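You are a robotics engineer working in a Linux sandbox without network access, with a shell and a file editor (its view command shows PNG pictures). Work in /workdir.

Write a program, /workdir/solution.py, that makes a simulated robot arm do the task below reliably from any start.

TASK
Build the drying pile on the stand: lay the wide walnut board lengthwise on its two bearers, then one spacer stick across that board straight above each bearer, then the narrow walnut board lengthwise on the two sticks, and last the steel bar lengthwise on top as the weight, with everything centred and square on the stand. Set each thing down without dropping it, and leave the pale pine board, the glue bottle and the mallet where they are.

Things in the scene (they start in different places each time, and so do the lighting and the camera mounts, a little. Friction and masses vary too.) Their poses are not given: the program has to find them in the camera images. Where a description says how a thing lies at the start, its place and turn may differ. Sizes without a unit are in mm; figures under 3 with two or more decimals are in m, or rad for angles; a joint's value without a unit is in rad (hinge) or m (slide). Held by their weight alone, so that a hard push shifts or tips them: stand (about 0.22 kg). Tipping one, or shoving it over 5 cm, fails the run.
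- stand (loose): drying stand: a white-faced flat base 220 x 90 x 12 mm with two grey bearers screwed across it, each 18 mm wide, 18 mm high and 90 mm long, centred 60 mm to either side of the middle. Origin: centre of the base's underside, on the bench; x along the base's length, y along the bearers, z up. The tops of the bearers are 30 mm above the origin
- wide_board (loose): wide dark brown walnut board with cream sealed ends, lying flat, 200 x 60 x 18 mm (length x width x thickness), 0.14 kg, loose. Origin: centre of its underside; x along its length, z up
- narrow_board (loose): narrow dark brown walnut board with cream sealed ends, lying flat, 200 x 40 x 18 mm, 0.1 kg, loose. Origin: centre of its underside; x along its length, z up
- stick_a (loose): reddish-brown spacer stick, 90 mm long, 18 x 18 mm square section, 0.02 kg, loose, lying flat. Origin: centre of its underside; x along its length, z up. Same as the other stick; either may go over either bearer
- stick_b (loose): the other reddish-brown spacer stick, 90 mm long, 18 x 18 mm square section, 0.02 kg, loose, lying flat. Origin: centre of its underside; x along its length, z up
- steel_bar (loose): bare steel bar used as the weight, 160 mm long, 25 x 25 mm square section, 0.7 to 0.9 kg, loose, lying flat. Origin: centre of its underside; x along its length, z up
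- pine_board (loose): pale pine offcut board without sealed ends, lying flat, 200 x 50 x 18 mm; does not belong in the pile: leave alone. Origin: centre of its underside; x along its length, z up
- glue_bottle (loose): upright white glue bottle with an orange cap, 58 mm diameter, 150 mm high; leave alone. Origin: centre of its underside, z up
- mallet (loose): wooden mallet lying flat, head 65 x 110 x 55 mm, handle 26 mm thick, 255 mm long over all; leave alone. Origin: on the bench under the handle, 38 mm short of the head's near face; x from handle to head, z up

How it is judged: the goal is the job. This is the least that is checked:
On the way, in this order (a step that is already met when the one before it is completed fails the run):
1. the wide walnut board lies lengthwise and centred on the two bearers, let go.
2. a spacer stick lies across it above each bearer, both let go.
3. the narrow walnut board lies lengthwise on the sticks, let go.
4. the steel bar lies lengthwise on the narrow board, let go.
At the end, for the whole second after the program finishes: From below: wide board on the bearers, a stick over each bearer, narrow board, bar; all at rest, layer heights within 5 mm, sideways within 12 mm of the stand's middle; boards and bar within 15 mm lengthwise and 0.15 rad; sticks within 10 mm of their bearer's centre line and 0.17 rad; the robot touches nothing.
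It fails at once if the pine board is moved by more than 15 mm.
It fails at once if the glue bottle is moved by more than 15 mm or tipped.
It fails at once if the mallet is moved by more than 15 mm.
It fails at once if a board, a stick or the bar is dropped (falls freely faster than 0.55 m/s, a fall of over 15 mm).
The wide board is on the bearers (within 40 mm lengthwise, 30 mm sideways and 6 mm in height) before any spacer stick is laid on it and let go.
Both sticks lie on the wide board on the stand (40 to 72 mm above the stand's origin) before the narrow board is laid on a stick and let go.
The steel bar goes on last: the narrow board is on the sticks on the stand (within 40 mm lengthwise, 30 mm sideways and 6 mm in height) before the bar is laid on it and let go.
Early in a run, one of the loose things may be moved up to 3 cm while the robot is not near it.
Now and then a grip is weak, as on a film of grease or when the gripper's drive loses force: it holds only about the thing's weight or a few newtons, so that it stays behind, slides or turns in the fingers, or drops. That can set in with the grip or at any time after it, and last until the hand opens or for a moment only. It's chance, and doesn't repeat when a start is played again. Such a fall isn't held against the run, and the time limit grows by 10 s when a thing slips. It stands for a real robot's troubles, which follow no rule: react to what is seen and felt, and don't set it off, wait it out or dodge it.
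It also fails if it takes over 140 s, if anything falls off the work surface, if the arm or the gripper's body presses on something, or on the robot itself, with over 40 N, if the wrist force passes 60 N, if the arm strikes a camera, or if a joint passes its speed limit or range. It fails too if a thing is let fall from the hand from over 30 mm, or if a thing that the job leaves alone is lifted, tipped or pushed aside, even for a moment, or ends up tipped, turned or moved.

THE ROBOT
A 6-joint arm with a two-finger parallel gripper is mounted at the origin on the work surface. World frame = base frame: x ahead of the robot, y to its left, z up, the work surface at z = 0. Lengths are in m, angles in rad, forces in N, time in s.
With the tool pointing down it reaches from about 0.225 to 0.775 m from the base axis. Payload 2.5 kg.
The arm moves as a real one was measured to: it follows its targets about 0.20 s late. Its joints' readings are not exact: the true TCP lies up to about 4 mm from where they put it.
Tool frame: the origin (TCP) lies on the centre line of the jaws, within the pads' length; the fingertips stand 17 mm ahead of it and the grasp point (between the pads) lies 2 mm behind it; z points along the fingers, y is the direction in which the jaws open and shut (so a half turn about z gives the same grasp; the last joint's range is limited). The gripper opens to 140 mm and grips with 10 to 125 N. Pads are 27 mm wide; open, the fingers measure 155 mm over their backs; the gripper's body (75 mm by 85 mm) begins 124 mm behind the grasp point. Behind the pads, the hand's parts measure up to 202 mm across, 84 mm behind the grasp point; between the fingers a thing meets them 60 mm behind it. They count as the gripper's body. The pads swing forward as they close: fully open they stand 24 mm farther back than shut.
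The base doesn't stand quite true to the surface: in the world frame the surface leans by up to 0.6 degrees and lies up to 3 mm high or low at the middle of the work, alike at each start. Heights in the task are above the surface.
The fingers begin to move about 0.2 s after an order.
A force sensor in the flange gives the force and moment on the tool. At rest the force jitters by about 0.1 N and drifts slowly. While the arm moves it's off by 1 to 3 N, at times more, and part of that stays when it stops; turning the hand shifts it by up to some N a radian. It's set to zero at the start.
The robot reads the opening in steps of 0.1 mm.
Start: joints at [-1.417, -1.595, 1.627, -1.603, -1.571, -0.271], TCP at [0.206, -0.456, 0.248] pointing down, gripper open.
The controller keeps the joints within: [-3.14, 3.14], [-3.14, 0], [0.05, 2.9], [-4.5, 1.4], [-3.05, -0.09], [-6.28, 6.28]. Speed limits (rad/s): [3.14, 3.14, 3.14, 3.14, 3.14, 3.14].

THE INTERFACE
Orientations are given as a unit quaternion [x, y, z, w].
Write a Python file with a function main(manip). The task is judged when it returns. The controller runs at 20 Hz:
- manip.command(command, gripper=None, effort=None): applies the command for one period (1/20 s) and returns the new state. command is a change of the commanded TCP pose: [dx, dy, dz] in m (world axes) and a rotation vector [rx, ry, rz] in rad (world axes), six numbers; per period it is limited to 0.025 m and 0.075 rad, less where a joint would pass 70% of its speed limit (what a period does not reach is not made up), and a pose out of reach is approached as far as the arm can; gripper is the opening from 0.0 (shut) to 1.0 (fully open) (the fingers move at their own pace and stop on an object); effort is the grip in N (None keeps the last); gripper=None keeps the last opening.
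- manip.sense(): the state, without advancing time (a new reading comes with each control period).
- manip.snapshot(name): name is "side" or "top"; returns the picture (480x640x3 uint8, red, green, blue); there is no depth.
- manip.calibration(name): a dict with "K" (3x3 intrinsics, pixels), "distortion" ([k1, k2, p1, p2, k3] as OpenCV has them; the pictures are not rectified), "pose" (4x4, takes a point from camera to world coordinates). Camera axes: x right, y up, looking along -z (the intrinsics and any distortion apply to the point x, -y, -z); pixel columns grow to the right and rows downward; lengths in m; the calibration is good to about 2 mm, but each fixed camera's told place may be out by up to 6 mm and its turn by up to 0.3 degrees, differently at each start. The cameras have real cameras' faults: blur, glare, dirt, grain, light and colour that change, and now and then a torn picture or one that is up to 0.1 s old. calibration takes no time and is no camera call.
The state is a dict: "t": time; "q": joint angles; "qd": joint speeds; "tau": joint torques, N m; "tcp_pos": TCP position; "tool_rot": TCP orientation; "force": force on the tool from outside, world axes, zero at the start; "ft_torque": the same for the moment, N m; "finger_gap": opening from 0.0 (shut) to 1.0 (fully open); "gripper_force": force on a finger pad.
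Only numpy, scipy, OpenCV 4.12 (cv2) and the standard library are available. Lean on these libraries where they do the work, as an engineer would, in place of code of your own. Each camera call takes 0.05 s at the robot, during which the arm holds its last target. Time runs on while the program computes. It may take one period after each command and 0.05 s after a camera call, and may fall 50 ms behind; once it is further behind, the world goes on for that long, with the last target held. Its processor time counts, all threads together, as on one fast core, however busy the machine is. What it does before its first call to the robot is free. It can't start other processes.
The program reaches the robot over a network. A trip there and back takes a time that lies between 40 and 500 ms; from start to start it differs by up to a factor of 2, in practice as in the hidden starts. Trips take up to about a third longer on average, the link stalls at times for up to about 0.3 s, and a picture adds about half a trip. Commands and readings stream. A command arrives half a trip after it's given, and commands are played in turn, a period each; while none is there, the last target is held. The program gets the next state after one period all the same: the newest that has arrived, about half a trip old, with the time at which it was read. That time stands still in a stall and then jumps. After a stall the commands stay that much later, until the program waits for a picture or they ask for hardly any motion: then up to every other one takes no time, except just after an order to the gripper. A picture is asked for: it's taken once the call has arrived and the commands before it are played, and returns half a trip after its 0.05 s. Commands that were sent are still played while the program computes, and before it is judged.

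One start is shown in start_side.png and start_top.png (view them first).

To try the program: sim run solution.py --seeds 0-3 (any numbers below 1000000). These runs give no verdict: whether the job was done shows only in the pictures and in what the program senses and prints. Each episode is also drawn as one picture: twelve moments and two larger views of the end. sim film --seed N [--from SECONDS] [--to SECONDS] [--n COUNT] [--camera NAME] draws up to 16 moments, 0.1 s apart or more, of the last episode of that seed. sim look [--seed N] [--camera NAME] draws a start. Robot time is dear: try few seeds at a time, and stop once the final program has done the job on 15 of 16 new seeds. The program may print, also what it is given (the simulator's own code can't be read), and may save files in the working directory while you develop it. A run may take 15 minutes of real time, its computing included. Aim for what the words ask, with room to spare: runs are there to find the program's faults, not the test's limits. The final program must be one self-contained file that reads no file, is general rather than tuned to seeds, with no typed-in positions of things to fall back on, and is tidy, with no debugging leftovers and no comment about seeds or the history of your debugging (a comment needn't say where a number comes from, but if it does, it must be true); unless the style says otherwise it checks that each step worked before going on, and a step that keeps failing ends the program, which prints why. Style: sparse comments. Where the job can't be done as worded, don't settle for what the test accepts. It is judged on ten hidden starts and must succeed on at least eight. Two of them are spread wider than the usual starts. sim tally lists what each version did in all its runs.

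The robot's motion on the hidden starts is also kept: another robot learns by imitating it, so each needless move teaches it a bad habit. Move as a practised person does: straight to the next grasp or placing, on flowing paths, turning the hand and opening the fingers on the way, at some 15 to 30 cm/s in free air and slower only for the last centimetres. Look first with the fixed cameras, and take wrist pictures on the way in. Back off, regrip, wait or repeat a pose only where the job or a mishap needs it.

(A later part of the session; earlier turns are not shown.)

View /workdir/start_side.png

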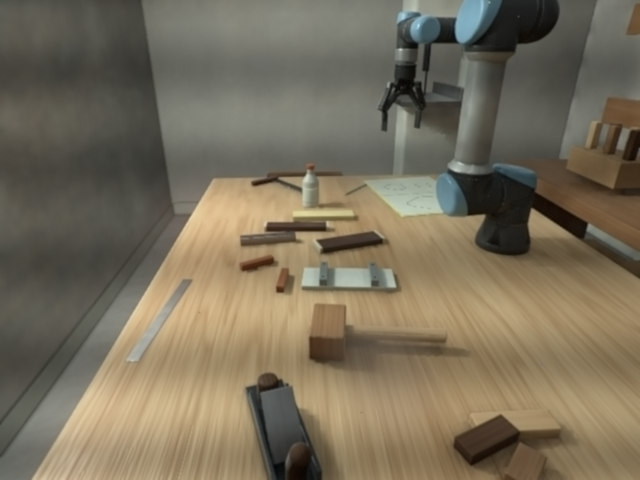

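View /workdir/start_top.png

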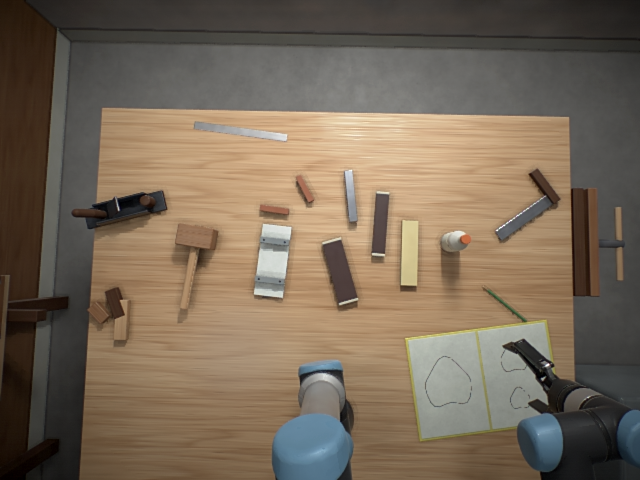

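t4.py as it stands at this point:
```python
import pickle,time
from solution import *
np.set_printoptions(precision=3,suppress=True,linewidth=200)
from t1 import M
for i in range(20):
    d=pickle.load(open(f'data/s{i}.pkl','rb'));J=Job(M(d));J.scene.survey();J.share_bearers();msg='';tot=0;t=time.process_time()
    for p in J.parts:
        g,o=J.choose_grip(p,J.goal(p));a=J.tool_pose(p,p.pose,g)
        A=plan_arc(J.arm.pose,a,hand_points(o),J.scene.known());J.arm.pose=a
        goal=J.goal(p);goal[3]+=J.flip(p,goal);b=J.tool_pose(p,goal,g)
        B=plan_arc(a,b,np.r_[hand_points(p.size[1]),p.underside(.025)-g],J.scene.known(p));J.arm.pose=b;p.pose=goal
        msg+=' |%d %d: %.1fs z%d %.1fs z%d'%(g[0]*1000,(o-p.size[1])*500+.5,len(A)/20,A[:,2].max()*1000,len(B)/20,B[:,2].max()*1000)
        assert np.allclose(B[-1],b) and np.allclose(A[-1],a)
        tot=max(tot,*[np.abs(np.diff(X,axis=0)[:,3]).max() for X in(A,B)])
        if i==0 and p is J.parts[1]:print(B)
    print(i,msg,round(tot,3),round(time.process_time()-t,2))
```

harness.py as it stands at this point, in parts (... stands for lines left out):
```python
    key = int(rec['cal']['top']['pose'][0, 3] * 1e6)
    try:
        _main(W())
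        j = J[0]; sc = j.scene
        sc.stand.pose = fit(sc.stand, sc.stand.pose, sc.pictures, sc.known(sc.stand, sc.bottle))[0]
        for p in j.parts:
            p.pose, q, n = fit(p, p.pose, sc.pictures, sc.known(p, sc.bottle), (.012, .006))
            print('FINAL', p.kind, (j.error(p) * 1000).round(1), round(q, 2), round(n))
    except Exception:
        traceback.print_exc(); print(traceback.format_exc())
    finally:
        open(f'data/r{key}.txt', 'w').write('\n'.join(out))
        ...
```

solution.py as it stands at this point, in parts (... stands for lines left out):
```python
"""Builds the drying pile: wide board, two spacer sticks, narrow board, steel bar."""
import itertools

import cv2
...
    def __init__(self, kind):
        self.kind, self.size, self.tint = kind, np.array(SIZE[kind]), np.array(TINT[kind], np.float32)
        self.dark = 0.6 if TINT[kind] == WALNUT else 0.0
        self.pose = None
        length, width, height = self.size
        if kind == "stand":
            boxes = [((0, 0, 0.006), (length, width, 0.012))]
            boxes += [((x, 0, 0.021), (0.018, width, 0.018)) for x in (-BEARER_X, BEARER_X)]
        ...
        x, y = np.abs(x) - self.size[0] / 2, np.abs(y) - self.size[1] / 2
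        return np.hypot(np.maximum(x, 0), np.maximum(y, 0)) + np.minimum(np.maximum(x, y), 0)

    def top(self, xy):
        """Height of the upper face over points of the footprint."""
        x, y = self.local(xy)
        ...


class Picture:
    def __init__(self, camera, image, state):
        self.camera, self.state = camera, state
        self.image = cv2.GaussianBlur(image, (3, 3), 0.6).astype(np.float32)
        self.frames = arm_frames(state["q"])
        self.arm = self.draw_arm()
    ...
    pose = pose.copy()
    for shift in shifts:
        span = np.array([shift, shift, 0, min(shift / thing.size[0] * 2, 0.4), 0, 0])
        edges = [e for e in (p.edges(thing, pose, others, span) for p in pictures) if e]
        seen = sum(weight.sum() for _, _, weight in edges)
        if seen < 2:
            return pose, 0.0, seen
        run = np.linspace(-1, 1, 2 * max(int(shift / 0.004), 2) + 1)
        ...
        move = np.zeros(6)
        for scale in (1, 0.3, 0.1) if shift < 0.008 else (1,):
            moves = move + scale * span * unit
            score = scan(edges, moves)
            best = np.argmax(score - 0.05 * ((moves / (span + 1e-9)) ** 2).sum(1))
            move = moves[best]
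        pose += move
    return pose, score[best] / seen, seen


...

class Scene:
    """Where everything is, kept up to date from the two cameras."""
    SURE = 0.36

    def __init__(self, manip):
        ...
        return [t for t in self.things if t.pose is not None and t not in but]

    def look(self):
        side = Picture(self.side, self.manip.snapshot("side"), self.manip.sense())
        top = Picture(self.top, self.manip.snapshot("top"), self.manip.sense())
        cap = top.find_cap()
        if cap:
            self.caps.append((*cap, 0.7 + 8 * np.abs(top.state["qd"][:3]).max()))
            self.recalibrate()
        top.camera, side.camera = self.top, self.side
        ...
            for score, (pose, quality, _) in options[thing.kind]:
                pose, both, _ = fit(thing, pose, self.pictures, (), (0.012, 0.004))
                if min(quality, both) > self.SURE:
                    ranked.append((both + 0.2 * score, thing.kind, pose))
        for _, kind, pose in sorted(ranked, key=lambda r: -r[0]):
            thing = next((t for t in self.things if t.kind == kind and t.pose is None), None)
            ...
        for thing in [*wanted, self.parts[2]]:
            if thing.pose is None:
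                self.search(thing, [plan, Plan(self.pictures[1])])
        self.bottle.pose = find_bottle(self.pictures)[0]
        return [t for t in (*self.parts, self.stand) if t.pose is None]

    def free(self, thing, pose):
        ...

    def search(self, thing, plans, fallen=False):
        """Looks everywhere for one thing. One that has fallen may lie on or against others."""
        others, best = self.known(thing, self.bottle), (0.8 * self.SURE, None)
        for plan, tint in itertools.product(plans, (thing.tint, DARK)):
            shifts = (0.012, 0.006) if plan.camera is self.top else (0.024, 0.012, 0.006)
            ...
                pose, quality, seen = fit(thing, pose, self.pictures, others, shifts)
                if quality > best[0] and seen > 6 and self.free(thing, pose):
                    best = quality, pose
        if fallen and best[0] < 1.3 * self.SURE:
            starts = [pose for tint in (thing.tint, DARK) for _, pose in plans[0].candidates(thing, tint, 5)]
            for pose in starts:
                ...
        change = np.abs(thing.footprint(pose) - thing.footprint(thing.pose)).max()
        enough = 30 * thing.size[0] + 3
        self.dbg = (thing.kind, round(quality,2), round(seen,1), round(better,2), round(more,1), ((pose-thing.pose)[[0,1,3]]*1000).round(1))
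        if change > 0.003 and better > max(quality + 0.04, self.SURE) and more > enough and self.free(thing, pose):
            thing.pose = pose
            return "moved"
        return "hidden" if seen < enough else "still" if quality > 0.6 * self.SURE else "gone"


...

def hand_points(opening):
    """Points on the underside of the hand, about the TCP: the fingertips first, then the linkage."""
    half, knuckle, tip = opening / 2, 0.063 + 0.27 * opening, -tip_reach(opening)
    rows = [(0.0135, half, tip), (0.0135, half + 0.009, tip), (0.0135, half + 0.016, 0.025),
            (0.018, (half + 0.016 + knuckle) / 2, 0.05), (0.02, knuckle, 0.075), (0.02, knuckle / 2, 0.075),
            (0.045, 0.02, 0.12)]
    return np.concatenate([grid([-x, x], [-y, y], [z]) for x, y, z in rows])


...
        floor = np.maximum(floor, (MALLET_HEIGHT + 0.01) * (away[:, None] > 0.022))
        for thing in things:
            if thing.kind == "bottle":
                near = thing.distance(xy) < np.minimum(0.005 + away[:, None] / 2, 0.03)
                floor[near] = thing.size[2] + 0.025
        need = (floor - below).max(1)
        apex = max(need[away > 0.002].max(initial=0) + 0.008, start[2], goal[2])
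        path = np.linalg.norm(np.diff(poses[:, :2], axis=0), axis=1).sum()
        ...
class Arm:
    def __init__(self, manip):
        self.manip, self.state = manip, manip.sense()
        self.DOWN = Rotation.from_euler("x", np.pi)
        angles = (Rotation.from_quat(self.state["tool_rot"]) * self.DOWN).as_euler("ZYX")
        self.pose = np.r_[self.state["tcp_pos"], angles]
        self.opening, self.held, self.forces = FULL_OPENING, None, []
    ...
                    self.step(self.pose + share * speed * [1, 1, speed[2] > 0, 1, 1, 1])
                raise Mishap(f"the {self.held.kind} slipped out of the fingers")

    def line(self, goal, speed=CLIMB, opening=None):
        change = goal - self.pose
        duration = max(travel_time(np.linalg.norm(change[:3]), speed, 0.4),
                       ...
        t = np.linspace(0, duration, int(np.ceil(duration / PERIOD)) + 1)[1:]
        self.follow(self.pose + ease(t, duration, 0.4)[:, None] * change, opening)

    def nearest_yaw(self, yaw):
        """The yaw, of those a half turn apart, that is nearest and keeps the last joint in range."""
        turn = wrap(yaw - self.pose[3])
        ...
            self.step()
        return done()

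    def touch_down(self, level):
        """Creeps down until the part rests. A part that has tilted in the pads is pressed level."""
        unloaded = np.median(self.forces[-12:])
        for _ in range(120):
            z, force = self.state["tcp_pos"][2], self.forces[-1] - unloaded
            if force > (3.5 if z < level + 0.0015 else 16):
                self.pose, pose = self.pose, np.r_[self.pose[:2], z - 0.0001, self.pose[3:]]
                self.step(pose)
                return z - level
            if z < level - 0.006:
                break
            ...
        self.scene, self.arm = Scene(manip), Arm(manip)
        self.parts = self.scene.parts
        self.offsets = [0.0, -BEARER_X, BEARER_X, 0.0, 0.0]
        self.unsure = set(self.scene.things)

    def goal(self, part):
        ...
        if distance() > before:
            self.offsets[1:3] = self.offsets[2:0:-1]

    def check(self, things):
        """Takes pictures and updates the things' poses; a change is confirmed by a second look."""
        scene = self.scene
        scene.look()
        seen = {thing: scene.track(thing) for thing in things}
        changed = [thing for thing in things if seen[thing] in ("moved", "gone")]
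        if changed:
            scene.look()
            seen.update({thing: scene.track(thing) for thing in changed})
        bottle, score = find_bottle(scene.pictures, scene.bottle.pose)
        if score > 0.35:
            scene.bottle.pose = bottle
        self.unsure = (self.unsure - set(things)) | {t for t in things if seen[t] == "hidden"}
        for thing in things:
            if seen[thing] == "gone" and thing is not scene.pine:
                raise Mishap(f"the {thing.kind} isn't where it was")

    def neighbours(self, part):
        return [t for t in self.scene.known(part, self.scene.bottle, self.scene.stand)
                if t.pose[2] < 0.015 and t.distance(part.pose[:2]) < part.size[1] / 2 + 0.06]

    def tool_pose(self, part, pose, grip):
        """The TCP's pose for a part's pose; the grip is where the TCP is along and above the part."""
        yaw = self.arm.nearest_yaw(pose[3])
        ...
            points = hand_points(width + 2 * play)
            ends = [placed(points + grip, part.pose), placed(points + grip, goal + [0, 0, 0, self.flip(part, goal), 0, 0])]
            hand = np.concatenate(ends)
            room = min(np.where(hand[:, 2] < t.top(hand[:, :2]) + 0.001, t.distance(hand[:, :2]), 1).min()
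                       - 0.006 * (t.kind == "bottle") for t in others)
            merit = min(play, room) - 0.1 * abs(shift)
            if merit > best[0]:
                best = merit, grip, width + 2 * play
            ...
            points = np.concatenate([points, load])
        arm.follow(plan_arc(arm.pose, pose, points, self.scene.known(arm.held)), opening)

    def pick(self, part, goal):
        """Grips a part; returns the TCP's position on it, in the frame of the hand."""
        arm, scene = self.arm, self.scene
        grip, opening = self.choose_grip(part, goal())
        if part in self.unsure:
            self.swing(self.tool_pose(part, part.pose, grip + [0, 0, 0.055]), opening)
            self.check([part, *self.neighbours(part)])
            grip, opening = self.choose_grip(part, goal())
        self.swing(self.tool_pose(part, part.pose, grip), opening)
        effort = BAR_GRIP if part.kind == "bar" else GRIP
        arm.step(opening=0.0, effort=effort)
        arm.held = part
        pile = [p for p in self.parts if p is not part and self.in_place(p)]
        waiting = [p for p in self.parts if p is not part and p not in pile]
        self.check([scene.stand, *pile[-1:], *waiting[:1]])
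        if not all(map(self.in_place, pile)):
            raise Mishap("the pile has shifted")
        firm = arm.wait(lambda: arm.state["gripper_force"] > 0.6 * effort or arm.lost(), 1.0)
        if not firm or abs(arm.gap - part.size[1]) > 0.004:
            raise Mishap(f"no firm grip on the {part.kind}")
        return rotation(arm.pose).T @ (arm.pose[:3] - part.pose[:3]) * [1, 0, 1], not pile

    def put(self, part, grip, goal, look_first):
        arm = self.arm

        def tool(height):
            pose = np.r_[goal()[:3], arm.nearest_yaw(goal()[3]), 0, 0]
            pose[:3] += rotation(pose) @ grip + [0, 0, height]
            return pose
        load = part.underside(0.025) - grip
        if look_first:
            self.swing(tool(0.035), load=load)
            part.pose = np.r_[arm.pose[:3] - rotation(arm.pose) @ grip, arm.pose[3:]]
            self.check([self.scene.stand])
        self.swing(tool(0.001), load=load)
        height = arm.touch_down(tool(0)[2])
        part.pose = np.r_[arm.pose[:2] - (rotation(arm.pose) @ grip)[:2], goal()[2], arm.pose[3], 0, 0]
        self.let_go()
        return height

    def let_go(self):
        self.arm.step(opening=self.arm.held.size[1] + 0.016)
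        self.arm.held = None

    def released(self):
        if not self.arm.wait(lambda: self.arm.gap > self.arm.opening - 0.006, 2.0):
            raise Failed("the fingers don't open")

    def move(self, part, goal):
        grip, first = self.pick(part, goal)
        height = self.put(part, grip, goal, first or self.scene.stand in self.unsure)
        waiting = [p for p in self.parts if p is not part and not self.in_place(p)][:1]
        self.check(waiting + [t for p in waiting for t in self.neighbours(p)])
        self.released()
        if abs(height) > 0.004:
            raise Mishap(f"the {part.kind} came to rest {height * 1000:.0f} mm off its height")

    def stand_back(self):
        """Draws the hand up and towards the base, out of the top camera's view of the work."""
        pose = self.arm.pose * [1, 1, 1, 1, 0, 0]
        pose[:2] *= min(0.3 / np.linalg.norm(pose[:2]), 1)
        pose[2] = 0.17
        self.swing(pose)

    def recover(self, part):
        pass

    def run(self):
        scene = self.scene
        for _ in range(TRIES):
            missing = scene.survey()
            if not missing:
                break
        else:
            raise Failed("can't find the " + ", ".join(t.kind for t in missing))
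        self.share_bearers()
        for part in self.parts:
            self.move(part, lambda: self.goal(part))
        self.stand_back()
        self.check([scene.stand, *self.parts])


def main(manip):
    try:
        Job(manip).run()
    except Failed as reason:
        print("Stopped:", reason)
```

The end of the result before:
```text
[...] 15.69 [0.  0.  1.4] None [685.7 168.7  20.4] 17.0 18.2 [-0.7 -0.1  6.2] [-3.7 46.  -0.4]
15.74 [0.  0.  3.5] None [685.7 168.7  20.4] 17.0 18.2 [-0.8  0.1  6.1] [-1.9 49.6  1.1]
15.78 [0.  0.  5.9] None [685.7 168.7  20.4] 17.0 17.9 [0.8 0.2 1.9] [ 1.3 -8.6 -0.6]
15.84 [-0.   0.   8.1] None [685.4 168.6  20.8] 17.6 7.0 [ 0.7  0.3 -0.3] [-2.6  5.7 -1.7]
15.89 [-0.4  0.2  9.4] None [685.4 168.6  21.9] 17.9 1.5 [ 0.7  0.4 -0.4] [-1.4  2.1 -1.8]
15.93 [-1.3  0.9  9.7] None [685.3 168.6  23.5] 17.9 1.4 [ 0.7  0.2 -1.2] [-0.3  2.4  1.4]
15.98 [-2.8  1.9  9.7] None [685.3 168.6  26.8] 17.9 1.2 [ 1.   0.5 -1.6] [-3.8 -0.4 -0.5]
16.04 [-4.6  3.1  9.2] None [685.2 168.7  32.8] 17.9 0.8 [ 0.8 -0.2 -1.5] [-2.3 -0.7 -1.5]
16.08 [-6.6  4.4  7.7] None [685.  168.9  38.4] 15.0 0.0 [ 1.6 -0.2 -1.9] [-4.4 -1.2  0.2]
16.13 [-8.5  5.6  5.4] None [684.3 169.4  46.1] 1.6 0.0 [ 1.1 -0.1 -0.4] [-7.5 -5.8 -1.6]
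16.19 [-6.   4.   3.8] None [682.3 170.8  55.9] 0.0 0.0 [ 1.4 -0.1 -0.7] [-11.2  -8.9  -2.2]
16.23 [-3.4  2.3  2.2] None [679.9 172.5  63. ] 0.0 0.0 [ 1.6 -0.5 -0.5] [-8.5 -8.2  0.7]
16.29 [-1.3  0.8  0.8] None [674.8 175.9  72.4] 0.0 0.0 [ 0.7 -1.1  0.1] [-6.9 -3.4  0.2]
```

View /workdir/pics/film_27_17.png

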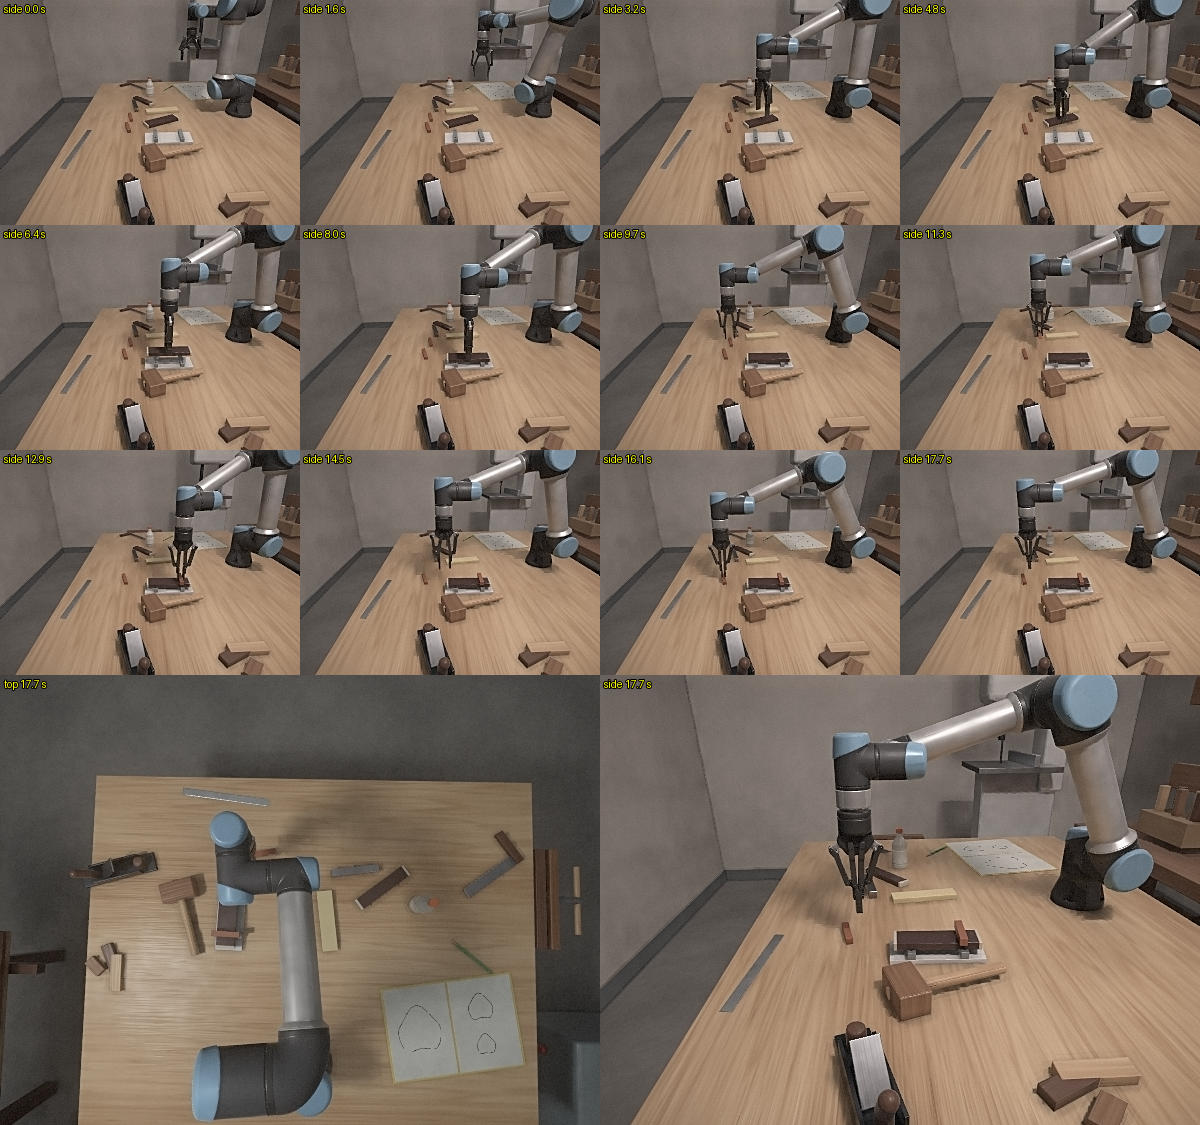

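```bash
cd /workdir; python3 - <<'E'
s=open('vis.py').read()
def rep(a,b,n=1):
    global s
    assert s.count(a)>=1,a
    s=s.replace(a,b)
rep("        self.pose = None\n        length",'        self.pose = None\n        self.usual = {"top": 0.55, "side": 0.38}  # edge strength of a good match\n        length')
rep('''    def __init__(self, camera, image, state):
        self.camera, self.state = camera, state
''','''    def __init__(self, name, camera, image, state):
        self.name, self.camera, self.state = name, camera, state
''')
rep('Picture(self.side,','Picture("side", self.side,');rep('Picture(self.top,','Picture("top", self.top,')
rep('''        edges = [e for e in (p.edges(thing, pose, others, span) for p in pictures) if e]
        seen = sum(weight.sum() for _, _, weight in edges)
''','''        edges = {p.name: e for p in pictures if (e := p.edges(thing, pose, others, span))}
        seen = sum(weight.sum() for _, _, weight in edges.values())
''')
rep("score = scan(edges, moves)","score = scan(edges.values(), moves)")
rep("return pose, score[best] / seen, seen","return pose, score[best] / sum(thing.usual[name] * e[2].sum() for name, e in edges.items()), seen")
rep("SURE = 0.36","SURE = 0.68")
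rep("(0.8 * self.SURE, None)","(0.88 * self.SURE, None)")
rep("best[0] < 1.3 * self.SURE","best[0] < 0.9")
rep("both + 0.2 * score","both + 0.4 * score")
rep("0.7 + 8 * np.abs","0.7 + 25 * np.abs")
rep('''        self.bottle.pose = find_bottle(self.pictures)[0]
''','''        for thing, picture in itertools.product(self.known(), self.pictures):
            quality = fit(thing, thing.pose, [picture], self.known(thing), (0.001,))[1]
            thing.usual[picture.name] *= np.clip(quality, 0.5, 1.0)
        self.bottle.pose = find_bottle(self.pictures)[0]
''')
rep('''        if change > 0.003 and better > max(quality + 0.04, self.SURE) and more > enough and self.free(thing, pose):''','''        if change > 0.004 and better > max(quality + 0.1, self.SURE) and more > enough and self.free(thing, pose):''')
rep('''"still" if quality > 0.6 * self.SURE else "gone"''','''"still" if quality > (0.4 if thing.pose[2] > 0.02 else 0.55) else "gone"''')
rep('''    def top(self, xy):''','''    def clearance(self, points):
        """Sideways distance of points from the thing; far for those that are above it."""
        xy, z = points[..., :2], points[..., 2]
        if self.kind == "bottle":
            return np.where(z < 0.16, self.distance(xy) + np.interp(z, (0.1, 0.125), (-0.005, 0.009)), 1.0)
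        return np.where(z < self.top(xy) + 0.001, self.distance(xy), 1.0)

    def top(self, xy):''')
open('vis.py','w').write(s)

s=open('act.py').read()
a=s.index("    half, knuckle, tip");b=s.index("    return np.concatenate([grid([-x")
s=s[:a]+'''    half, tip = opening / 2, -tip_reach(opening)
    pivot, knuckle = np.array([0.016, half + 0.031, tip + 0.066]), np.array([0.02, 0.064 + 0.1 * opening, 0.13])
    rows = [(0.0135, half, tip), (0.0135, half + 0.009, tip), (0.0135, half + 0.015, tip + 0.032),
            pivot, (pivot + knuckle) / 2, knuckle, (0.04, 0.03, 0.12)]
'''+s[b:]
rep('''                near = thing.distance(xy) < np.minimum(0.005 + away[:, None] / 2, 0.03)
                floor[near] = thing.size[2] + 0.025
''','''                room = thing.distance(xy)
                margin = np.minimum(room[[0, -1]].min() - 0.002 + away[:, None] / 4, 0.025)
                floor[room < margin] = thing.size[2] + 0.025
''')
rep('''            room = min(np.where(hand[:, 2] < t.top(hand[:, :2]) + 0.001, t.distance(hand[:, :2]), 1).min()
                       - 0.006 * (t.kind == "bottle") for t in others)
''','''            room = min(t.clearance(hand).min() for t in others)
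''')
rep('''    def line(self''','''    def XX(self''')
a=s.index("    def XX(");b=s.index("    def nearest_yaw");s=s[:a]+s[b:]
rep('''                self.pose, pose = self.pose, np.r_[self.pose[:2], z - 0.0001, self.pose[3:]]
                self.step(pose)
''','''                self.step(np.r_[self.pose[:2], z, self.pose[3:]])
''')
rep('''        self.DOWN = Rotation.from_euler("x", np.pi)
''','');rep("* self.DOWN",'* Rotation.from_euler("x", np.pi)')
a=s.index("    def check(");b=s.index("    def neighbours")
s=s[:a]+'''    def check(self, things):
        """Takes pictures and updates the things' poses; a change is confirmed by a second look."""
        scene = self.scene
        scene.look()
        seen = {thing: scene.track(thing) for thing in things}
        changed = [thing for thing in things if seen[thing] in ("moved", "gone")]
        if changed:
            scene.look()
            seen.update({thing: scene.track(thing) for thing in changed})
        bottle, score = find_bottle(scene.pictures, scene.bottle.pose)
        if score > 0.35:
            scene.bottle.pose = bottle
        for thing in things:
            self.misses[thing] = {"hidden": self.misses[thing] + 1, "gone": 2}.get(seen[thing], 0)
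        return seen

    def on_bench(self, *but):
        return [t for t in self.scene.known(self.scene.bottle, *but) if t.pose[2] < 0.02]

'''+s[s.index("    def tool_pose"):]
rep("self.unsure = set(self.scene.things)","self.misses = dict.fromkeys(self.scene.things, 2)  # looks since a thing was last seen in its place\n        self.sample = None")
rep("\n        self.sample = None","")
s=s[:s.index("    def pick(")]+'''    def pick(self, part, goal):
        """Grips a part; returns the TCP's position on it, in the frame of the hand."""
        arm, scene = self.arm, self.scene
        grip, opening = self.choose_grip(part, goal())
        if self.misses[part] > 1:
            self.swing(self.tool_pose(part, part.pose, grip + [0, 0, 0.06]), opening)
            near = [t for t in self.on_bench(part) if t.distance(part.pose[:2]) < 0.1]
            if self.check([part, *near])[part] in ("hidden", "gone"):
                raise Mishap(f"the {part.kind} can't be seen where it was")
            grip, opening = self.choose_grip(part, goal())
        self.swing(self.tool_pose(part, part.pose, grip), opening)
        effort = BAR_GRIP if part.kind == "bar" else GRIP
        arm.step(opening=0.0, effort=effort)
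        arm.held = part
        pile = [p for p in self.parts[:self.parts.index(part)] if self.in_place(p)]
        seen = self.check(self.on_bench(part) + pile[-2:])
        if not all(self.in_place(p) and seen.get(p) != "gone" for p in pile):
            raise Mishap("the pile isn't as it was laid")
        if not arm.wait(lambda: arm.state["gripper_force"] > 0.6 * effort or arm.lost(), 0.6):
            arm.step(opening=opening)
            arm.wait(lambda: arm.gap > opening - 0.006, 1.0)
            arm.step(opening=0.0)
            arm.wait(lambda: arm.state["gripper_force"] > 0.6 * effort or arm.lost(), 1.0)
        if abs(arm.gap - part.size[1]) > 0.004:
            raise Mishap(f"the fingers didn't close on the {part.kind}")
        return rotation(arm.pose).T @ (arm.pose[:3] - part.pose[:3]) * [1, 0, 1]

    def put(self, part, grip, goal, look_first=False):
        """Sets the held part down and opens the fingers; returns by how much it lies too high."""
        arm, stand = self.arm, self.scene.stand

        def tool(height):
            pose = np.r_[goal()[:3], arm.nearest_yaw(goal()[3]), 0, 0]
            pose[:3] += rotation(pose) @ grip + [0, 0, height]
            return pose
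        load = part.underside(0.025) - grip
        if look_first:
            self.swing(tool(0.04), load=load)
            lay, part.pose = part.pose, np.r_[arm.pose[:3] - rotation(arm.pose) @ grip, arm.pose[3:]]
            seen, part.pose = self.check([stand]), lay
            if seen[stand] == "gone":
                raise Mishap("the stand isn't where it was")
        self.swing(tool(0.001), load=load)
        height = arm.touch_down(tool(0)[2])
        part.pose = np.r_[arm.pose[:2] - (rotation(arm.pose) @ grip)[:2], goal()[2], arm.pose[3], 0, 0]
        arm.open()
        self.check(self.on_bench(part, stand))
        arm.wait_open()
        return height

    def move(self, part, goal):
        grip, start = self.pick(part, goal), part.pose
        try:
            height = self.put(part, grip, goal, part is self.parts[0] or self.misses[self.scene.stand] > 0)
        except Mishap:
            if not self.arm.lost():
                self.put(part, grip, lambda: start)
            raise
        if abs(height) > 0.004:
            self.misses[part] = 2
            raise Mishap(f"the {part.kind} came to rest {height * 1000:.0f} mm off its height")

    def stand_back(self):
        """Draws the hand up and towards the base, out of the top camera's view of the work."""
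        pose = self.arm.pose * [1, 1, 1, 1, 0, 0]
        pose[:2] *= min(0.29 / np.linalg.norm(pose[:2]), 1)
        pose[2] = 0.18
        self.swing(pose)

    def recover(self):
        """Lets go, and finds out how everything lies now."""
        arm, scene, part = self.arm, self.scene, self.arm.held
        if part:
            slipped = arm.lost()
            arm.open()
            arm.wait_open()
            if slipped and self.check([part])[part] in ("still", "moved") and part.pose[2] < 0.005:
                return
        self.stand_back()
        for _ in range(TRIES):
            scene.look()
            missing = scene.find_again(part)
            if not missing:
                self.misses = dict.fromkeys(self.misses, 0)
                return self.share_bearers()
        raise Failed("can't find the " + ", ".join(t.kind for t in missing) + " again")

    def in_the_way(self, part):
        """The topmost part that lies on this one or in its place, if any."""
        goal, found = self.goal(part), None
        for other in sorted(self.parts, key=lambda p: p.pose[2]):
            under = found or part
            lies_on = other.pose[2] > under.pose[2] + 0.006 and other.overlaps(other.pose, under, under.pose, 0)
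            high = other.top(part.footprint(goal)).max() > goal[2] + 0.004
            if other is not part and (lies_on or high and part.overlaps(goal, other, other.pose, -0.01)):
                found = other
        return found

    def free_place(self, part):
        """The nearest patch of bare bench that has room for the part and the fingers."""
        scene = self.scene
        used = np.abs(Plan(scene.pictures[0]).colour).max(2) > 0.2
        used = cv2.morphologyEx(used.astype(np.uint8), cv2.MORPH_OPEN, np.ones((3, 3))) > 0
        for thing in scene.known():
            used |= thing.distance(Plan.XY) < 0.05 * (thing is scene.bottle)
        room = cv2.distanceTransform((~used).astype(np.uint8), cv2.DIST_L2, 5) * Plan.CELL
        radius, best = np.linalg.norm(Plan.XY, axis=2), (-np.inf,)
        for yaw in np.arange(4) * np.pi / 4:
            cells = np.round(part.footprint(flat_pose((0, 0), yaw)) / Plan.CELL).astype(int) + 30
            kernel = np.zeros((61, 61), np.uint8)
            kernel[tuple(cells.T)] = 1
            merit = np.minimum(cv2.erode(room, kernel), 0.04) - 0.02 * np.linalg.norm(Plan.XY - part.pose[:2], axis=2)
            merit[(radius < 0.38) | (radius > 0.72) | (Plan.XY[..., 0] < 0.33)] = -1
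            cell = np.unravel_index(merit.argmax(), merit.shape)
            best = max(best, (merit[cell], *Plan.XY[cell], yaw))
        if best[0] < 0.01:
            raise Failed(f"there is no room to lay the {part.kind} aside")
        return flat_pose(best[1:3], best[3])

    def finished(self):
        """Lifts the hand away and checks the pile."""
        self.swing(self.arm.pose + [0, 0, 0.07, 0, 0, 0])
        seen = self.check([self.scene.stand, *self.parts])
        if not all(self.in_place(p) for p in self.parts) or seen[self.parts[-1]] == "gone":
            raise Mishap("the pile isn't as it was laid")

    def run(self):
        for _ in range(TRIES):
            missing = self.scene.survey()
            if not missing:
                break
        else:
            raise Failed("can't find the " + ", ".join(t.kind for t in missing))
        self.share_bearers()
        tries = collections.Counter()
        while True:
            part = next((p for p in self.parts if not self.in_place(p)), None)
            tries[part] += 1
            if tries[part] > TRIES + 1:
                raise Failed(f"can't get the {part.kind if part else 'pile'} right")
            try:
                if part is None:
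                    return self.finished()
                other = self.in_the_way(part)
                if other:
                    place = self.free_place(other)
                    self.move(other, lambda: place)
                else:
                    self.move(part, lambda: self.goal(part))
            except Mishap as mishap:
                print("Mishap:", mishap)
                self.recover()


def main(manip):
    try:
        Job(manip).run()
        print("The pile is built.")
    except Failed as reason:
        print("Stopped:", reason)
'''
rep('''    def touch_down(''','''    def open(self):
        self.step(opening=max(self.gap, self.held.size[1]) + 0.015)
        self.held = None

    def wait_open(self):
        if not self.wait(lambda: self.gap > self.opening - 0.006, 2.0):
            raise Failed("the fingers don't open")

    def touch_down(''')
open('act.py','w').write(s)
s=open('vis.py').read()
rep("import itertools","import collections\nimport itertools")
s+='''
    def find_again(self, dropped):
        """Finds everything anew after a mishap, the dropped part first. Returns what is missing."""
        missing, plans = [], [Plan(picture) for picture in self.pictures]
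        rest = sorted(self.known(dropped, self.bottle), key=lambda t: t.pose[2])
        for thing in [dropped] * bool(dropped) + rest:
            before, seen = thing.pose, self.track(thing)
            if seen == "gone" or seen != "still" and thing is dropped:
                self.search(thing, plans, fallen=True)
            elif seen == "moved" and thing is not self.stand:
                thing.pose = thing.resting(thing.pose, [t for t in rest if t.pose[2] < before[2] - 0.005 or t is self.stand])
            if thing.pose is None:
                thing.pose = before
                if thing is dropped or thing is not self.pine and before[2] < 0.02:
                    missing.append(thing)
        return missing
'''
open('vis.py','w').write(s)
s=open('harness.py').read()
rep("        j = J[0]; sc = j.scene\n","        j = J[0]; sc = j.scene\n        say('end'); j.stand_back(); [j.arm.step() for _ in range(8)]; sc.look()\n")
rep("traceback.print_exc(); ","")
open('harness.py','w').write(s)
E
cat > mk.sh <<'E'
cat vis.py act.py > solution.py; cat solution.py harness.py > dev.py
E
sh mk.sh; OMP_NUM_THREADS=1 python3 t4.py | tail -20;  sim run dev.py --seeds 17; cat data/r459492.txt
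```

```text
0  |0 9: 2.2s z248 1.8s z90 |0 12: 1.6s z88 1.8s z94 |0 12: 1.7s z103 1.2s z94 |0 12: 1.8s z100 1.8s z107 |0 12: 1.6s z120 1.4s z126 0.059 0.07
1  |0 12: 2.9s z248 2.4s z90 |0 12: 1.6s z88 1.9s z94 |0 12: 1.9s z104 1.8s z94 |0 12: 1.6s z101 1.5s z108 |0 12: 2.1s z121 1.9s z126 0.063 0.05
2  |0 12: 3.0s z248 2.0s z90 |0 12: 2.0s z88 2.0s z94 |0 12: 1.9s z104 1.8s z94 |0 12: 2.5s z86 2.5s z108 |0 12: 1.4s z121 1.4s z127 0.064 0.05
3  |0 12: 2.7s z248 1.6s z90 |0 12: 1.7s z88 1.4s z94 |0 12: 1.9s z104 2.1s z109 |0 12: 2.2s z102 2.2s z108 |0 12: 2.5s z121 2.4s z127 0.061 0.05
4  |0 12: 3.2s z248 2.2s z90 |0 12: 1.9s z88 1.9s z94 |0 12: 1.8s z104 1.6s z94 |0 12: 2.6s z101 2.6s z108 |0 12: 1.8s z121 1.8s z127 0.064 0.04
5  |0 12: 2.2s z248 2.3s z90 |0 12: 2.1s z88 2.0s z94 |0 12: 2.4s z102 2.5s z94 |0 12: 3.1s z100 3.1s z107 |0 12: 1.7s z120 1.6s z125 0.064 0.08
6  |0 12: 2.6s z248 1.8s z90 |0 12: 1.6s z88 1.6s z94 |0 12: 1.6s z103 1.6s z108 |0 12: 1.8s z101 1.8s z108 |0 12: 2.0s z121 1.9s z126 0.065 0.05
7  |0 12: 2.6s z248 1.4s z90 |0 12: 2.1s z88 2.1s z94 |0 12: 2.2s z103 1.9s z94 |-30 12: 2.4s z86 2.5s z107 |0 12: 1.8s z120 1.6s z125 0.051 0.06
8  |0 12: 2.2s z248 1.5s z90 |0 12: 1.9s z88 1.9s z94 |0 12: 1.9s z103 1.4s z94 |0 12: 1.4s z86 1.6s z108 |0 12: 2.1s z121 1.9s z126 0.064 0.05
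9  |0 12: 2.3s z248 1.6s z90 |0 12: 2.2s z88 2.0s z94 |0 12: 2.8s z104 2.8s z94 |0 12: 2.9s z86 2.9s z108 |0 12: 1.8s z121 1.6s z127 0.064 0.05
10  |0 12: 2.9s z248 1.7s z90 |0 12: 1.6s z88 1.3s z94 |0 12: 1.9s z103 1.8s z94 |0 12: 1.4s z101 1.6s z107 |0 12: 1.6s z120 1.4s z126 0.065 0.05
11  |0 12: 2.2s z248 2.2s z90 |0 12: 1.8s z88 1.9s z94 |0 9: 1.8s z103 1.6s z94 |0 12: 1.9s z86 1.9s z107 |0 12: 1.4s z120 1.2s z125 0.065 0.08
12  |0 12: 2.4s z248 1.8s z90 |0 12: 1.9s z88 1.9s z94 |0 12: 1.8s z103 1.3s z94 |0 12: 1.6s z86 1.8s z107 |0 12: 2.0s z120 1.9s z126 0.065 0.06
13  |0 9: 2.9s z248 1.9s z90 |0 12: 2.4s z88 2.2s z94 |0 12: 2.8s z104 2.8s z94 |0 12: 1.5s z102 1.6s z108 |0 12: 2.0s z121 1.9s z127 0.064 0.07
14  |0 12: 3.0s z248 1.6s z90 |0 12: 1.9s z88 1.9s z94 |0 12: 1.9s z103 1.9s z94 |0 12: 1.7s z86 2.4s z202 |0 12: 1.8s z120 1.6s z126 0.065 0.07
15  |30 12: 2.8s z248 1.9s z91 |0 12: 1.8s z88 1.6s z94 |0 12: 2.2s z103 2.3s z94 |0 12: 1.7s z101 1.8s z108 |0 12: 2.0s z121 1.9s z126 0.064 0.08
16  |0 12: 3.4s z248 1.8s z90 |0 12: 1.6s z88 1.6s z94 |0 12: 2.0s z103 1.9s z94 |0 12: 2.1s z86 2.2s z107 |0 12: 1.9s z120 1.8s z126 0.065 0.05
17  |0 12: 2.8s z248 1.4s z90 |0 12: 1.9s z88 1.4s z94 |0 12: 1.8s z102 1.9s z107 |0 12: 2.5s z100 2.5s z107 |0 12: 2.4s z120 2.3s z125 0.064 0.06
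18  |0 12: 2.8s z248 1.6s z90 |0 12: 1.7s z88 1.4s z94 |0 12: 1.9s z103 2.0s z94 |0 12: 1.9s z101 1.9s z108 |0 12: 1.9s z121 1.8s z126 0.064 0.05
19  |0 12: 2.9s z248 1.9s z90 |0 12: 2.0s z88 2.1s z94 |0 12: 1.6s z104 1.2s z94 |0 12: 2.3s z86 2.4s z108 |0 12: 2.4s z121 2.3s z127 0.065 0.06
seed 17: stopped at 64.40 s: the program stopped with an error, or used up its computing time (64.4 s, 0.63 s of it while the program computed)
  peaks (forces smoothed over 0.04 s; joint_speed as a share of its limit): {'wrist_N': 13.39, 'joint_speed': 0.47}
  printed:
    Traceback (most recent call last):
      File "/workdir/dev.py", line 1054, in main
        pickle.dump(rec, open(f'data/r{key}.pkl', 'wb')); print('KEY', key)
        ~~~~~~~~~~~^^^^^^^^^^^^^^^^^^^^^^^^^^^^^^^^^^^^^
    OSError: [Errno 27] File too large
    Mishap: the stick slipped out of the fingers
    Mishap: the pile isn't as it was laid
    Mishap: the narrow board slipped out of the fingers
    Mishap: the pile isn't as it was laid
    The pile is built.
    FINAL wide board [-1.2  8.   0.  -2. ] 0.95 29
    FINAL stick [  6.8  -2.2   0.2 -48.8] 0.91 9
    FINAL stick [ 3.8  4.8 -0.2 13.4] 0.86 11
    FINAL narrow board [ 4.8  9.7 -0.  -0. ] 0.79 27
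    FINAL bar [ 2.8  1.6 -0.  -0. ] 0.79 28
seed 17 drawn, picture: /workdir/pics/film_28_17.png
1 run
 0.21   cap None 0.0
 0.32 survey []
 3.25   cap [-8.5  4.3] 0.02
 3.25     still wide board 1.1 18.2 1.11 18.2 [-0.9  2.1  2. ]
 4.33   cap [-1.3  2.2] 0.02
 4.33     moved stick 0.23 17.1 1.05 17.3 [16. 16.  0.]
 4.33     still stick 1.02 15.4 1.02 15.4 [0. 0. 0.]
 4.33     still narrow board 1.1 31.1 1.1 31.1 [0. 0. 0.]
 4.33     still bar 1.01 23.7 1.02 23.7 [-0.6  0.  15. ]
 4.33     still stand 1.01 87.5 1.02 87.5 [-2.5  0.   0. ]
 4.33     still pine board 1.04 18.0 1.04 18.0 [0. 0. 0.]
 4.56   cap [-0.7  1.2] 0.0
 4.56     still stick 1.05 17.3 1.05 17.3 [0. 0. 0.]
 6.22   cap [-0.7 -1.5] 0.01
 6.22     still stand 1.03 54.7 1.03 54.7 [-0.9 -0.9 -9.1]
 7.47 touch wide board 0.5 gap 59.2 grip 17.2
 7.76   cap [-0.3 -0.4] 0.0
 7.76     still stick 1.05 17.3 1.05 17.3 [0. 0. 0.]
 7.76     still stick 1.02 15.4 1.02 15.4 [0. 0. 0.]
 7.76     still narrow board 1.11 34.0 1.11 34.0 [0. 0. 0.]
 7.76     still bar 1.04 23.7 1.04 23.7 [0. 0. 0.]
 7.76     still pine board 1.05 29.5 1.05 29.5 [0. 0. 0.]
10.29   cap [-0.6  1.2] 0.01
10.29     hidden stick 0.0 0 0.0 0 [0. 0. 0.]
10.29     still narrow board 1.11 32.1 1.11 32.1 [0. 0. 0.]
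10.29     still bar 1.07 10.6 1.07 10.6 [0. 0. 0.]
10.29     still stand 0.95 53.4 0.98 53.0 [-2.5  0.   0. ]
10.29     still pine board 1.03 21.4 1.04 21.4 [-1.5 -0.3 -2. ]
10.29     still wide board 0.82 35.2 0.86 35.2 [-1.2  4.  -2. ]
11.04 RECOVER
11.68   cap [-0.9  0.5] 0.0
11.68     still stick 0.96 8.4 1.03 8.4 [3.7 0.6 0. ]
11.68   -> [('wide board', array([ 0.475,  0.271,  0.029, -3.182,  0.   ,  0.   ])), ('stick', array([ 6.85e-01,  1.69e-01, -1.00e-03, -1.35e+00,  0.00e+00,  0.00e+00])), ('stick', array([ 6.590e-01,  2.800e-02, -1.000e-03, -1.411e+00,  0.000e+00,
        0.000e+00])), ('narrow board', array([ 0.58 , -0.236,  0.   , -0.92 ,  0.   ,  0.   ])), ('bar', array([ 0.635, -0.143, -0.   , -1.451,  0.   ,  0.   ]))]
12.86   cap [-0.   0.7] 0.01
12.86     hidden stick 0.0 0 0.0 0 [0. 0. 0.]
12.86     still narrow board 1.11 32.1 1.11 32.1 [0. 0. 0.]
12.86     still bar 1.07 10.6 1.07 10.6 [0. 0. 0.]
12.86     still stand 0.94 53.4 0.97 53.0 [-2.5  0.   0. ]
12.86     still pine board 1.05 21.4 1.06 21.4 [-1.5 -0.3 -2. ]
12.86     still wide board 0.82 35.2 0.86 35.2 [-1.2  4.  -2. ]
15.00 touch stick 0.4 gap 17.0 grip 18.9
15.33   cap [-0.7 -0.1] 0.0
15.33     still stick 0.97 15.4 0.97 15.4 [0. 0. 0.]
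15.33     still narrow board 1.1 22.3 1.1 22.3 [0. 0. 0.]
15.33     still bar 1.01 21.7 1.01 21.7 [-0.6  1.2 12.5]
15.33     still pine board 1.06 23.4 1.06 23.4 [0. 0. 0.]
17.46   cap [-0.2  1.3] 0.01
17.46     still narrow board 1.11 15.0 1.11 15.0 [-0.9  1.2  0. ]
17.46     hidden bar 1.06 2.0 1.06 2.0 [0. 0. 0.]
17.46     still stand 0.99 58.1 1.0 57.5 [-2.2  0.  -5.5]
17.46     still pine board 1.0 20.8 1.01 20.8 [-1.5 -0.3  0. ]
17.46     still wide board 0.79 37.5 0.84 37.6 [-1.2  4.3  0. ]
17.46     still stick 0.89 18.2 0.93 18.2 [ 3.1  2.5 26.7]
20.10 touch stick 0.3 gap 17.0 grip 18.9
20.39   cap [-0.3 -0.6] 0.0
20.39     still narrow board 1.13 34.0 1.13 34.0 [0. 0. 0.]
20.39     still bar 1.02 23.7 1.02 23.7 [0. 0. 0.]
20.39     still pine board 1.01 31.5 1.01 31.5 [0. 0. 0.]
23.25   cap [0.  1.8] 0.01
23.25     still bar 1.03 18.2 1.03 18.2 [0. 0. 0.]
23.25     still stand 1.02 56.4 1.02 56.4 [-1.8 -0.6  7.3]
23.25     still pine board 1.08 40.2 1.08 40.2 [0. 0. 0.]
23.25     still stick 0.86 18.2 0.93 18.2 [  4.6   3.4 -13.3]
23.25     still stick 0.87 18.4 0.94 18.4 [4.  3.7 0. ]
26.41 touch narrow board 0.3 gap 39.2 grip 16.9
26.69   cap [-0.1 -0.4] 0.0
26.69     still bar 1.0 23.7 1.0 23.7 [-0.3  0.3  7.5]
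26.69     still pine board 1.04 30.6 1.04 30.6 [0. 0. 0.]
29.61   cap [0.  1.1] 0.0
29.61     still stand 1.01 56.4 1.01 56.4 [-1.8 -0.6  7.3]
29.61     still pine board 1.07 40.2 1.07 40.2 [0. 0. 0.]
29.61     still stick 0.86 11.4 0.91 11.4 [  3.4   2.8 -17.8]
29.66     still narrow board 0.8 35.6 0.88 35.6 [-1.2  4.   0. ]
32.41 touch bar 0.5 gap 23.8 grip 26.5
32.68   cap [-0.2 -0.1] 0.0
32.68     still pine board 1.04 31.6 1.04 31.6 [0. 0. 0.]
33.71   cap [-0.4 -0.5] 0.02
33.71     still stand 1.03 40.4 1.07 35.6 [-1.8 -5.  41.8]
33.71     still wide board 0.85 15.9 0.91 20.2 [  0.3  25.2 -16. ]
33.71     moved stick 0.79 8.2 1.01 8.3 [  7.    6.2 -53.3]
33.71     hidden stick 0.52 4.8 1.07 4.9 [ 8. 12.  0.]
33.71     still narrow board 0.79 14.7 0.87 15.6 [ -1.5 -10.1   0. ]
33.71     still bar 0.92 16.2 1.01 16.2 [ 8. -4.  0.]
33.94   cap [-0.5 -0.1] 0.0
33.94     still stick 0.93 8.2 0.94 8.2 [-2.7 -1.5 84.4]
33.94 RECOVER
35.52   cap [-0.6  1.2] 0.07
35.52     still stand 1.01 56.8 1.01 56.8 [-1.8 -0.9  7.3]
35.52     still pine board 1.08 40.2 1.08 40.2 [0. 0. 0.]
35.52     moved wide board 0.71 27.5 0.95 26.2 [-1.2  6.5 -2. ]
35.52     still stick 0.83 11.4 0.9 11.4 [-1.6 -4.  48.9]
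35.57     still stick 0.8 11.4 0.9 11.4 [3.7 2.5 8.9]
35.57     moved narrow board 0.55 29.6 0.82 29.6 [ -0.9   9.2 -24. ]
35.57     still bar 0.76 27.9 0.78 27.9 [2.5 0.  0. ]
35.57   -> [('wide board', array([ 0.474,  0.277,  0.029, -3.186,  0.   , -0.   ])), ('stick', array([ 0.542,  0.274,  0.047, -1.666,  0.   ,  0.   ])), ('stick', array([ 0.415,  0.273,  0.047, -1.613,  0.   ,  0.   ])), ('narrow board', array([ 0.474,  0.28 ,  0.065, -0.066,  0.003, -0.   ])), ('bar', array([ 0.475,  0.271,  0.083, -0.042,  0.   ,  0.   ]))]
37.45   cap [ 0. -0.] 0.01
37.45     still stand 1.01 33.0 1.05 34.2 [-2.1 -3.2 23.6]
37.45     still pine board 1.06 30.6 1.06 30.6 [0. 0. 0.]
37.45     still wide board 0.9 14.2 0.87 19.2 [  1.2  19.1 -12. ]
37.45     hidden stick 0.65 4.8 0.94 4.9 [   4.9   11.4 -102.2]
39.25 touch bar 0.9 gap 23.8 grip 24.6
39.66   cap [-0.4  1.2] 0.0
39.66     still pine board 1.04 24.8 1.04 24.8 [0. 0. 0.]
41.29   cap [ 0.  -0.1] 0.01
41.29     hidden bar 0.82 7.4 0.88 6.7 [   4.   12. -160.]
41.29     still stand 1.01 33.0 1.02 33.0 [-2.5 -3.7 27.3]
41.29     still pine board 1.03 30.1 1.03 30.1 [0. 0. 0.]
41.34     still wide board 0.9 15.6 0.91 16.4 [  1.2  19.1 -18. ]
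41.34     still stick 0.66 5.8 0.96 4.8 [   4.6    9.8 -151.1]
43.88 touch narrow board 0.8 gap 39.2 grip 16.5
44.17   cap [ 0.1 -0.2] 0.0
44.17     still bar 0.89 11.4 0.92 12.8 [-4. -4.  0.]
44.17     still pine board 1.07 40.2 1.07 40.2 [0. 0. 0.]
45.75   cap [0.3 0.4] 0.02
45.75     moved narrow board 0.96 33.4 1.1 34.3 [4. 4. 0.]
45.75     hidden bar 0.89 6.4 1.1 5.4 [32. -4.  0.]
45.75     still stand 0.92 23.8 0.96 22.7 [ -4.  -13.8 -10.9]
45.75     still pine board 1.06 23.4 1.06 23.4 [0. 0. 0.]
45.75     still wide board 0.9 15.4 0.92 16.8 [ 0.9 18.2  0. ]
45.97   cap [-0.2  0. ] 0.0
45.97     still narrow board 1.09 34.7 1.09 34.7 [0. 0. 0.]
47.48 touch stick 0.5 gap 17.0 grip 19.3
47.85   cap [-0.4  0.2] 0.0
47.85     still narrow board 1.09 37.1 1.09 37.1 [0. 0. 0.]
47.85     hidden bar 0.92 6.4 0.93 7.4 [-4. -4.  0.]
47.85     still pine board 1.06 23.4 1.06 23.4 [0. 0. 0.]
49.44   cap [0.5 0.2] 0.01
49.44     still bar 0.86 10.7 0.89 11.7 [-4.  -4.3 -7.5]
49.44     still stand 0.95 40.6 0.95 40.6 [-0.3 -1.2 -9.1]
49.49     still pine board 1.07 40.2 1.07 40.2 [0. 0. 0.]
49.49     still stick 0.7 9.8 0.8 9.4 [  8.3   9.3 -17.8]
49.49     still stick 0.87 18.4 0.92 18.4 [  3.7   2.8 -31.1]
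50.14 RECOVER
50.87   cap [0.3 0.1] 0.0
50.87     still narrow board 1.11 18.6 1.15 17.6 [2.8 0.  0. ]
50.87   -> [('wide board', array([ 0.474,  0.277,  0.029, -3.185,  0.   , -0.   ])), ('stick', array([ 0.535,  0.268,  0.047, -1.613,  0.   ,  0.   ])), ('stick', array([ 0.415,  0.273,  0.047, -1.613,  0.   ,  0.   ])), ('narrow board', array([ 0.664,  0.24 , -0.002, -1.571,  0.   ,  0.   ])), ('bar', array([ 0.46 ,  0.14 , -0.001,  0.   ,  0.   ,  0.   ]))]
52.04   cap [0.5 0.1] 0.01
52.04     still bar 0.86 10.7 0.93 11.7 [ 4. -4.  0.]
52.04     still stand 0.95 40.6 0.95 40.6 [0. 0. 0.]
52.04     still pine board 1.07 40.2 1.07 40.2 [0. 0. 0.]
52.04     still stick 0.75 9.8 0.83 9.3 [  8.    4.9 -35.6]
52.10     still stick 0.87 18.4 0.93 18.4 [  3.7   2.8 -31.1]
54.65 touch narrow board 0.6 gap 39.2 grip 17.0
54.93   cap [ 0.1 -0.4] 0.0
54.93     hidden bar 0.85 6.1 0.9 5.7 [   4.   12. -160.]
54.93     still pine board 1.04 30.6 1.04 30.6 [0. 0. 0.]
56.61   cap [-0.3  1.4] 0.02
56.61     still stand 1.0 38.0 1.0 38.0 [0. 0. 0.]
56.61     still pine board 1.02 24.8 1.02 24.8 [0. 0. 0.]
56.61     still stick 0.77 8.0 0.87 8.0 [4. 4. 0.]
56.66     moved narrow board 0.72 32.8 0.85 32.3 [5.2 4.  0. ]
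56.89   cap [-0.2  0.9] 0.0
56.89     still narrow board 0.85 32.3 0.85 32.3 [0. 0. 0.]
58.59 touch bar 0.5 gap 23.8 grip 24.9
58.88   cap [ 0.  -0.4] 0.0
58.88     still pine board 1.05 31.6 1.05 31.6 [0. 0. 0.]
59.91   cap [-0.4 -0.6] 0.02
59.91     still stand 1.02 34.4 1.03 35.6 [-0.9 -5.8 54.5]
59.91     still wide board 0.93 14.6 0.93 19.8 [  0.9  17.5 -24. ]
59.91     still stick 0.82 8.2 0.84 8.3 [  7.7  16.5 -48.9]
59.91     moved stick 0.51 4.8 0.97 6.7 [ -19.4   15.1 -164.4]
59.97     still narrow board 0.77 16.6 0.8 17.1 [ 0.  -1.5 66. ]
59.97     moved bar 0.94 16.2 1.04 16.2 [ 4. -4.  0.]
60.19   cap [-0.4 -0.2] 0.0
60.19     still stick 0.92 6.7 0.92 6.7 [0. 0. 0.]
60.19     still bar 1.04 16.2 1.04 16.2 [0. 0. 0.]
60.19 RECOVER
61.77   cap [-0.6  1.1] 0.07
61.77     still stand 1.0 52.1 1.0 52.1 [ 0.  -1.5  0. ]
61.82     still pine board 1.08 40.2 1.08 40.2 [0. 0. 0.]
61.82     still wide board 0.93 25.8 0.93 25.8 [0. 0. 0.]
61.82     moved stick 0.73 10.3 0.85 9.3 [  5.3  -4.9 -44.4]
61.82     moved stick 0.58 14.3 0.89 11.4 [ 23.4 -12.  177.8]
61.86     still narrow board 0.75 29.1 0.79 26.7 [0. 4. 0.]
61.86     still bar 0.77 27.9 0.79 27.9 [0. 4. 0.]
61.86   -> [('wide board', array([ 0.474,  0.277,  0.029, -3.185,  0.   , -0.   ])), ('stick', array([ 0.54 ,  0.263,  0.047, -1.657,  0.   , -0.   ])), ('stick', array([ 0.419,  0.276,  0.047, -1.599,  0.   , -0.   ])), ('narrow board', array([ 0.48 ,  0.274,  0.065, -0.042,  0.   ,  0.   ])), ('bar', array([ 0.479,  0.266,  0.083, -0.042,  0.   ,  0.   ]))]
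62.84   cap [-2.5  0.1] 0.03
62.84     still stand 1.0 49.4 1.0 49.4 [ 0.  -1.5  0. ]
62.84     still wide board 0.95 28.6 0.95 28.6 [0. 0. 0.]
62.84     still stick 0.97 7.6 0.97 7.6 [0. 0. 0.]
62.91     still stick 0.86 11.4 0.86 11.4 [-1.2  0.  -8.9]
62.91     still narrow board 0.75 29.1 0.8 26.7 [0. 4. 0.]
62.91     still bar 0.77 27.9 0.79 27.9 [-1.2  4.   0. ]
62.91 end
64.38   cap [-2.1  0.3] 0.0
```

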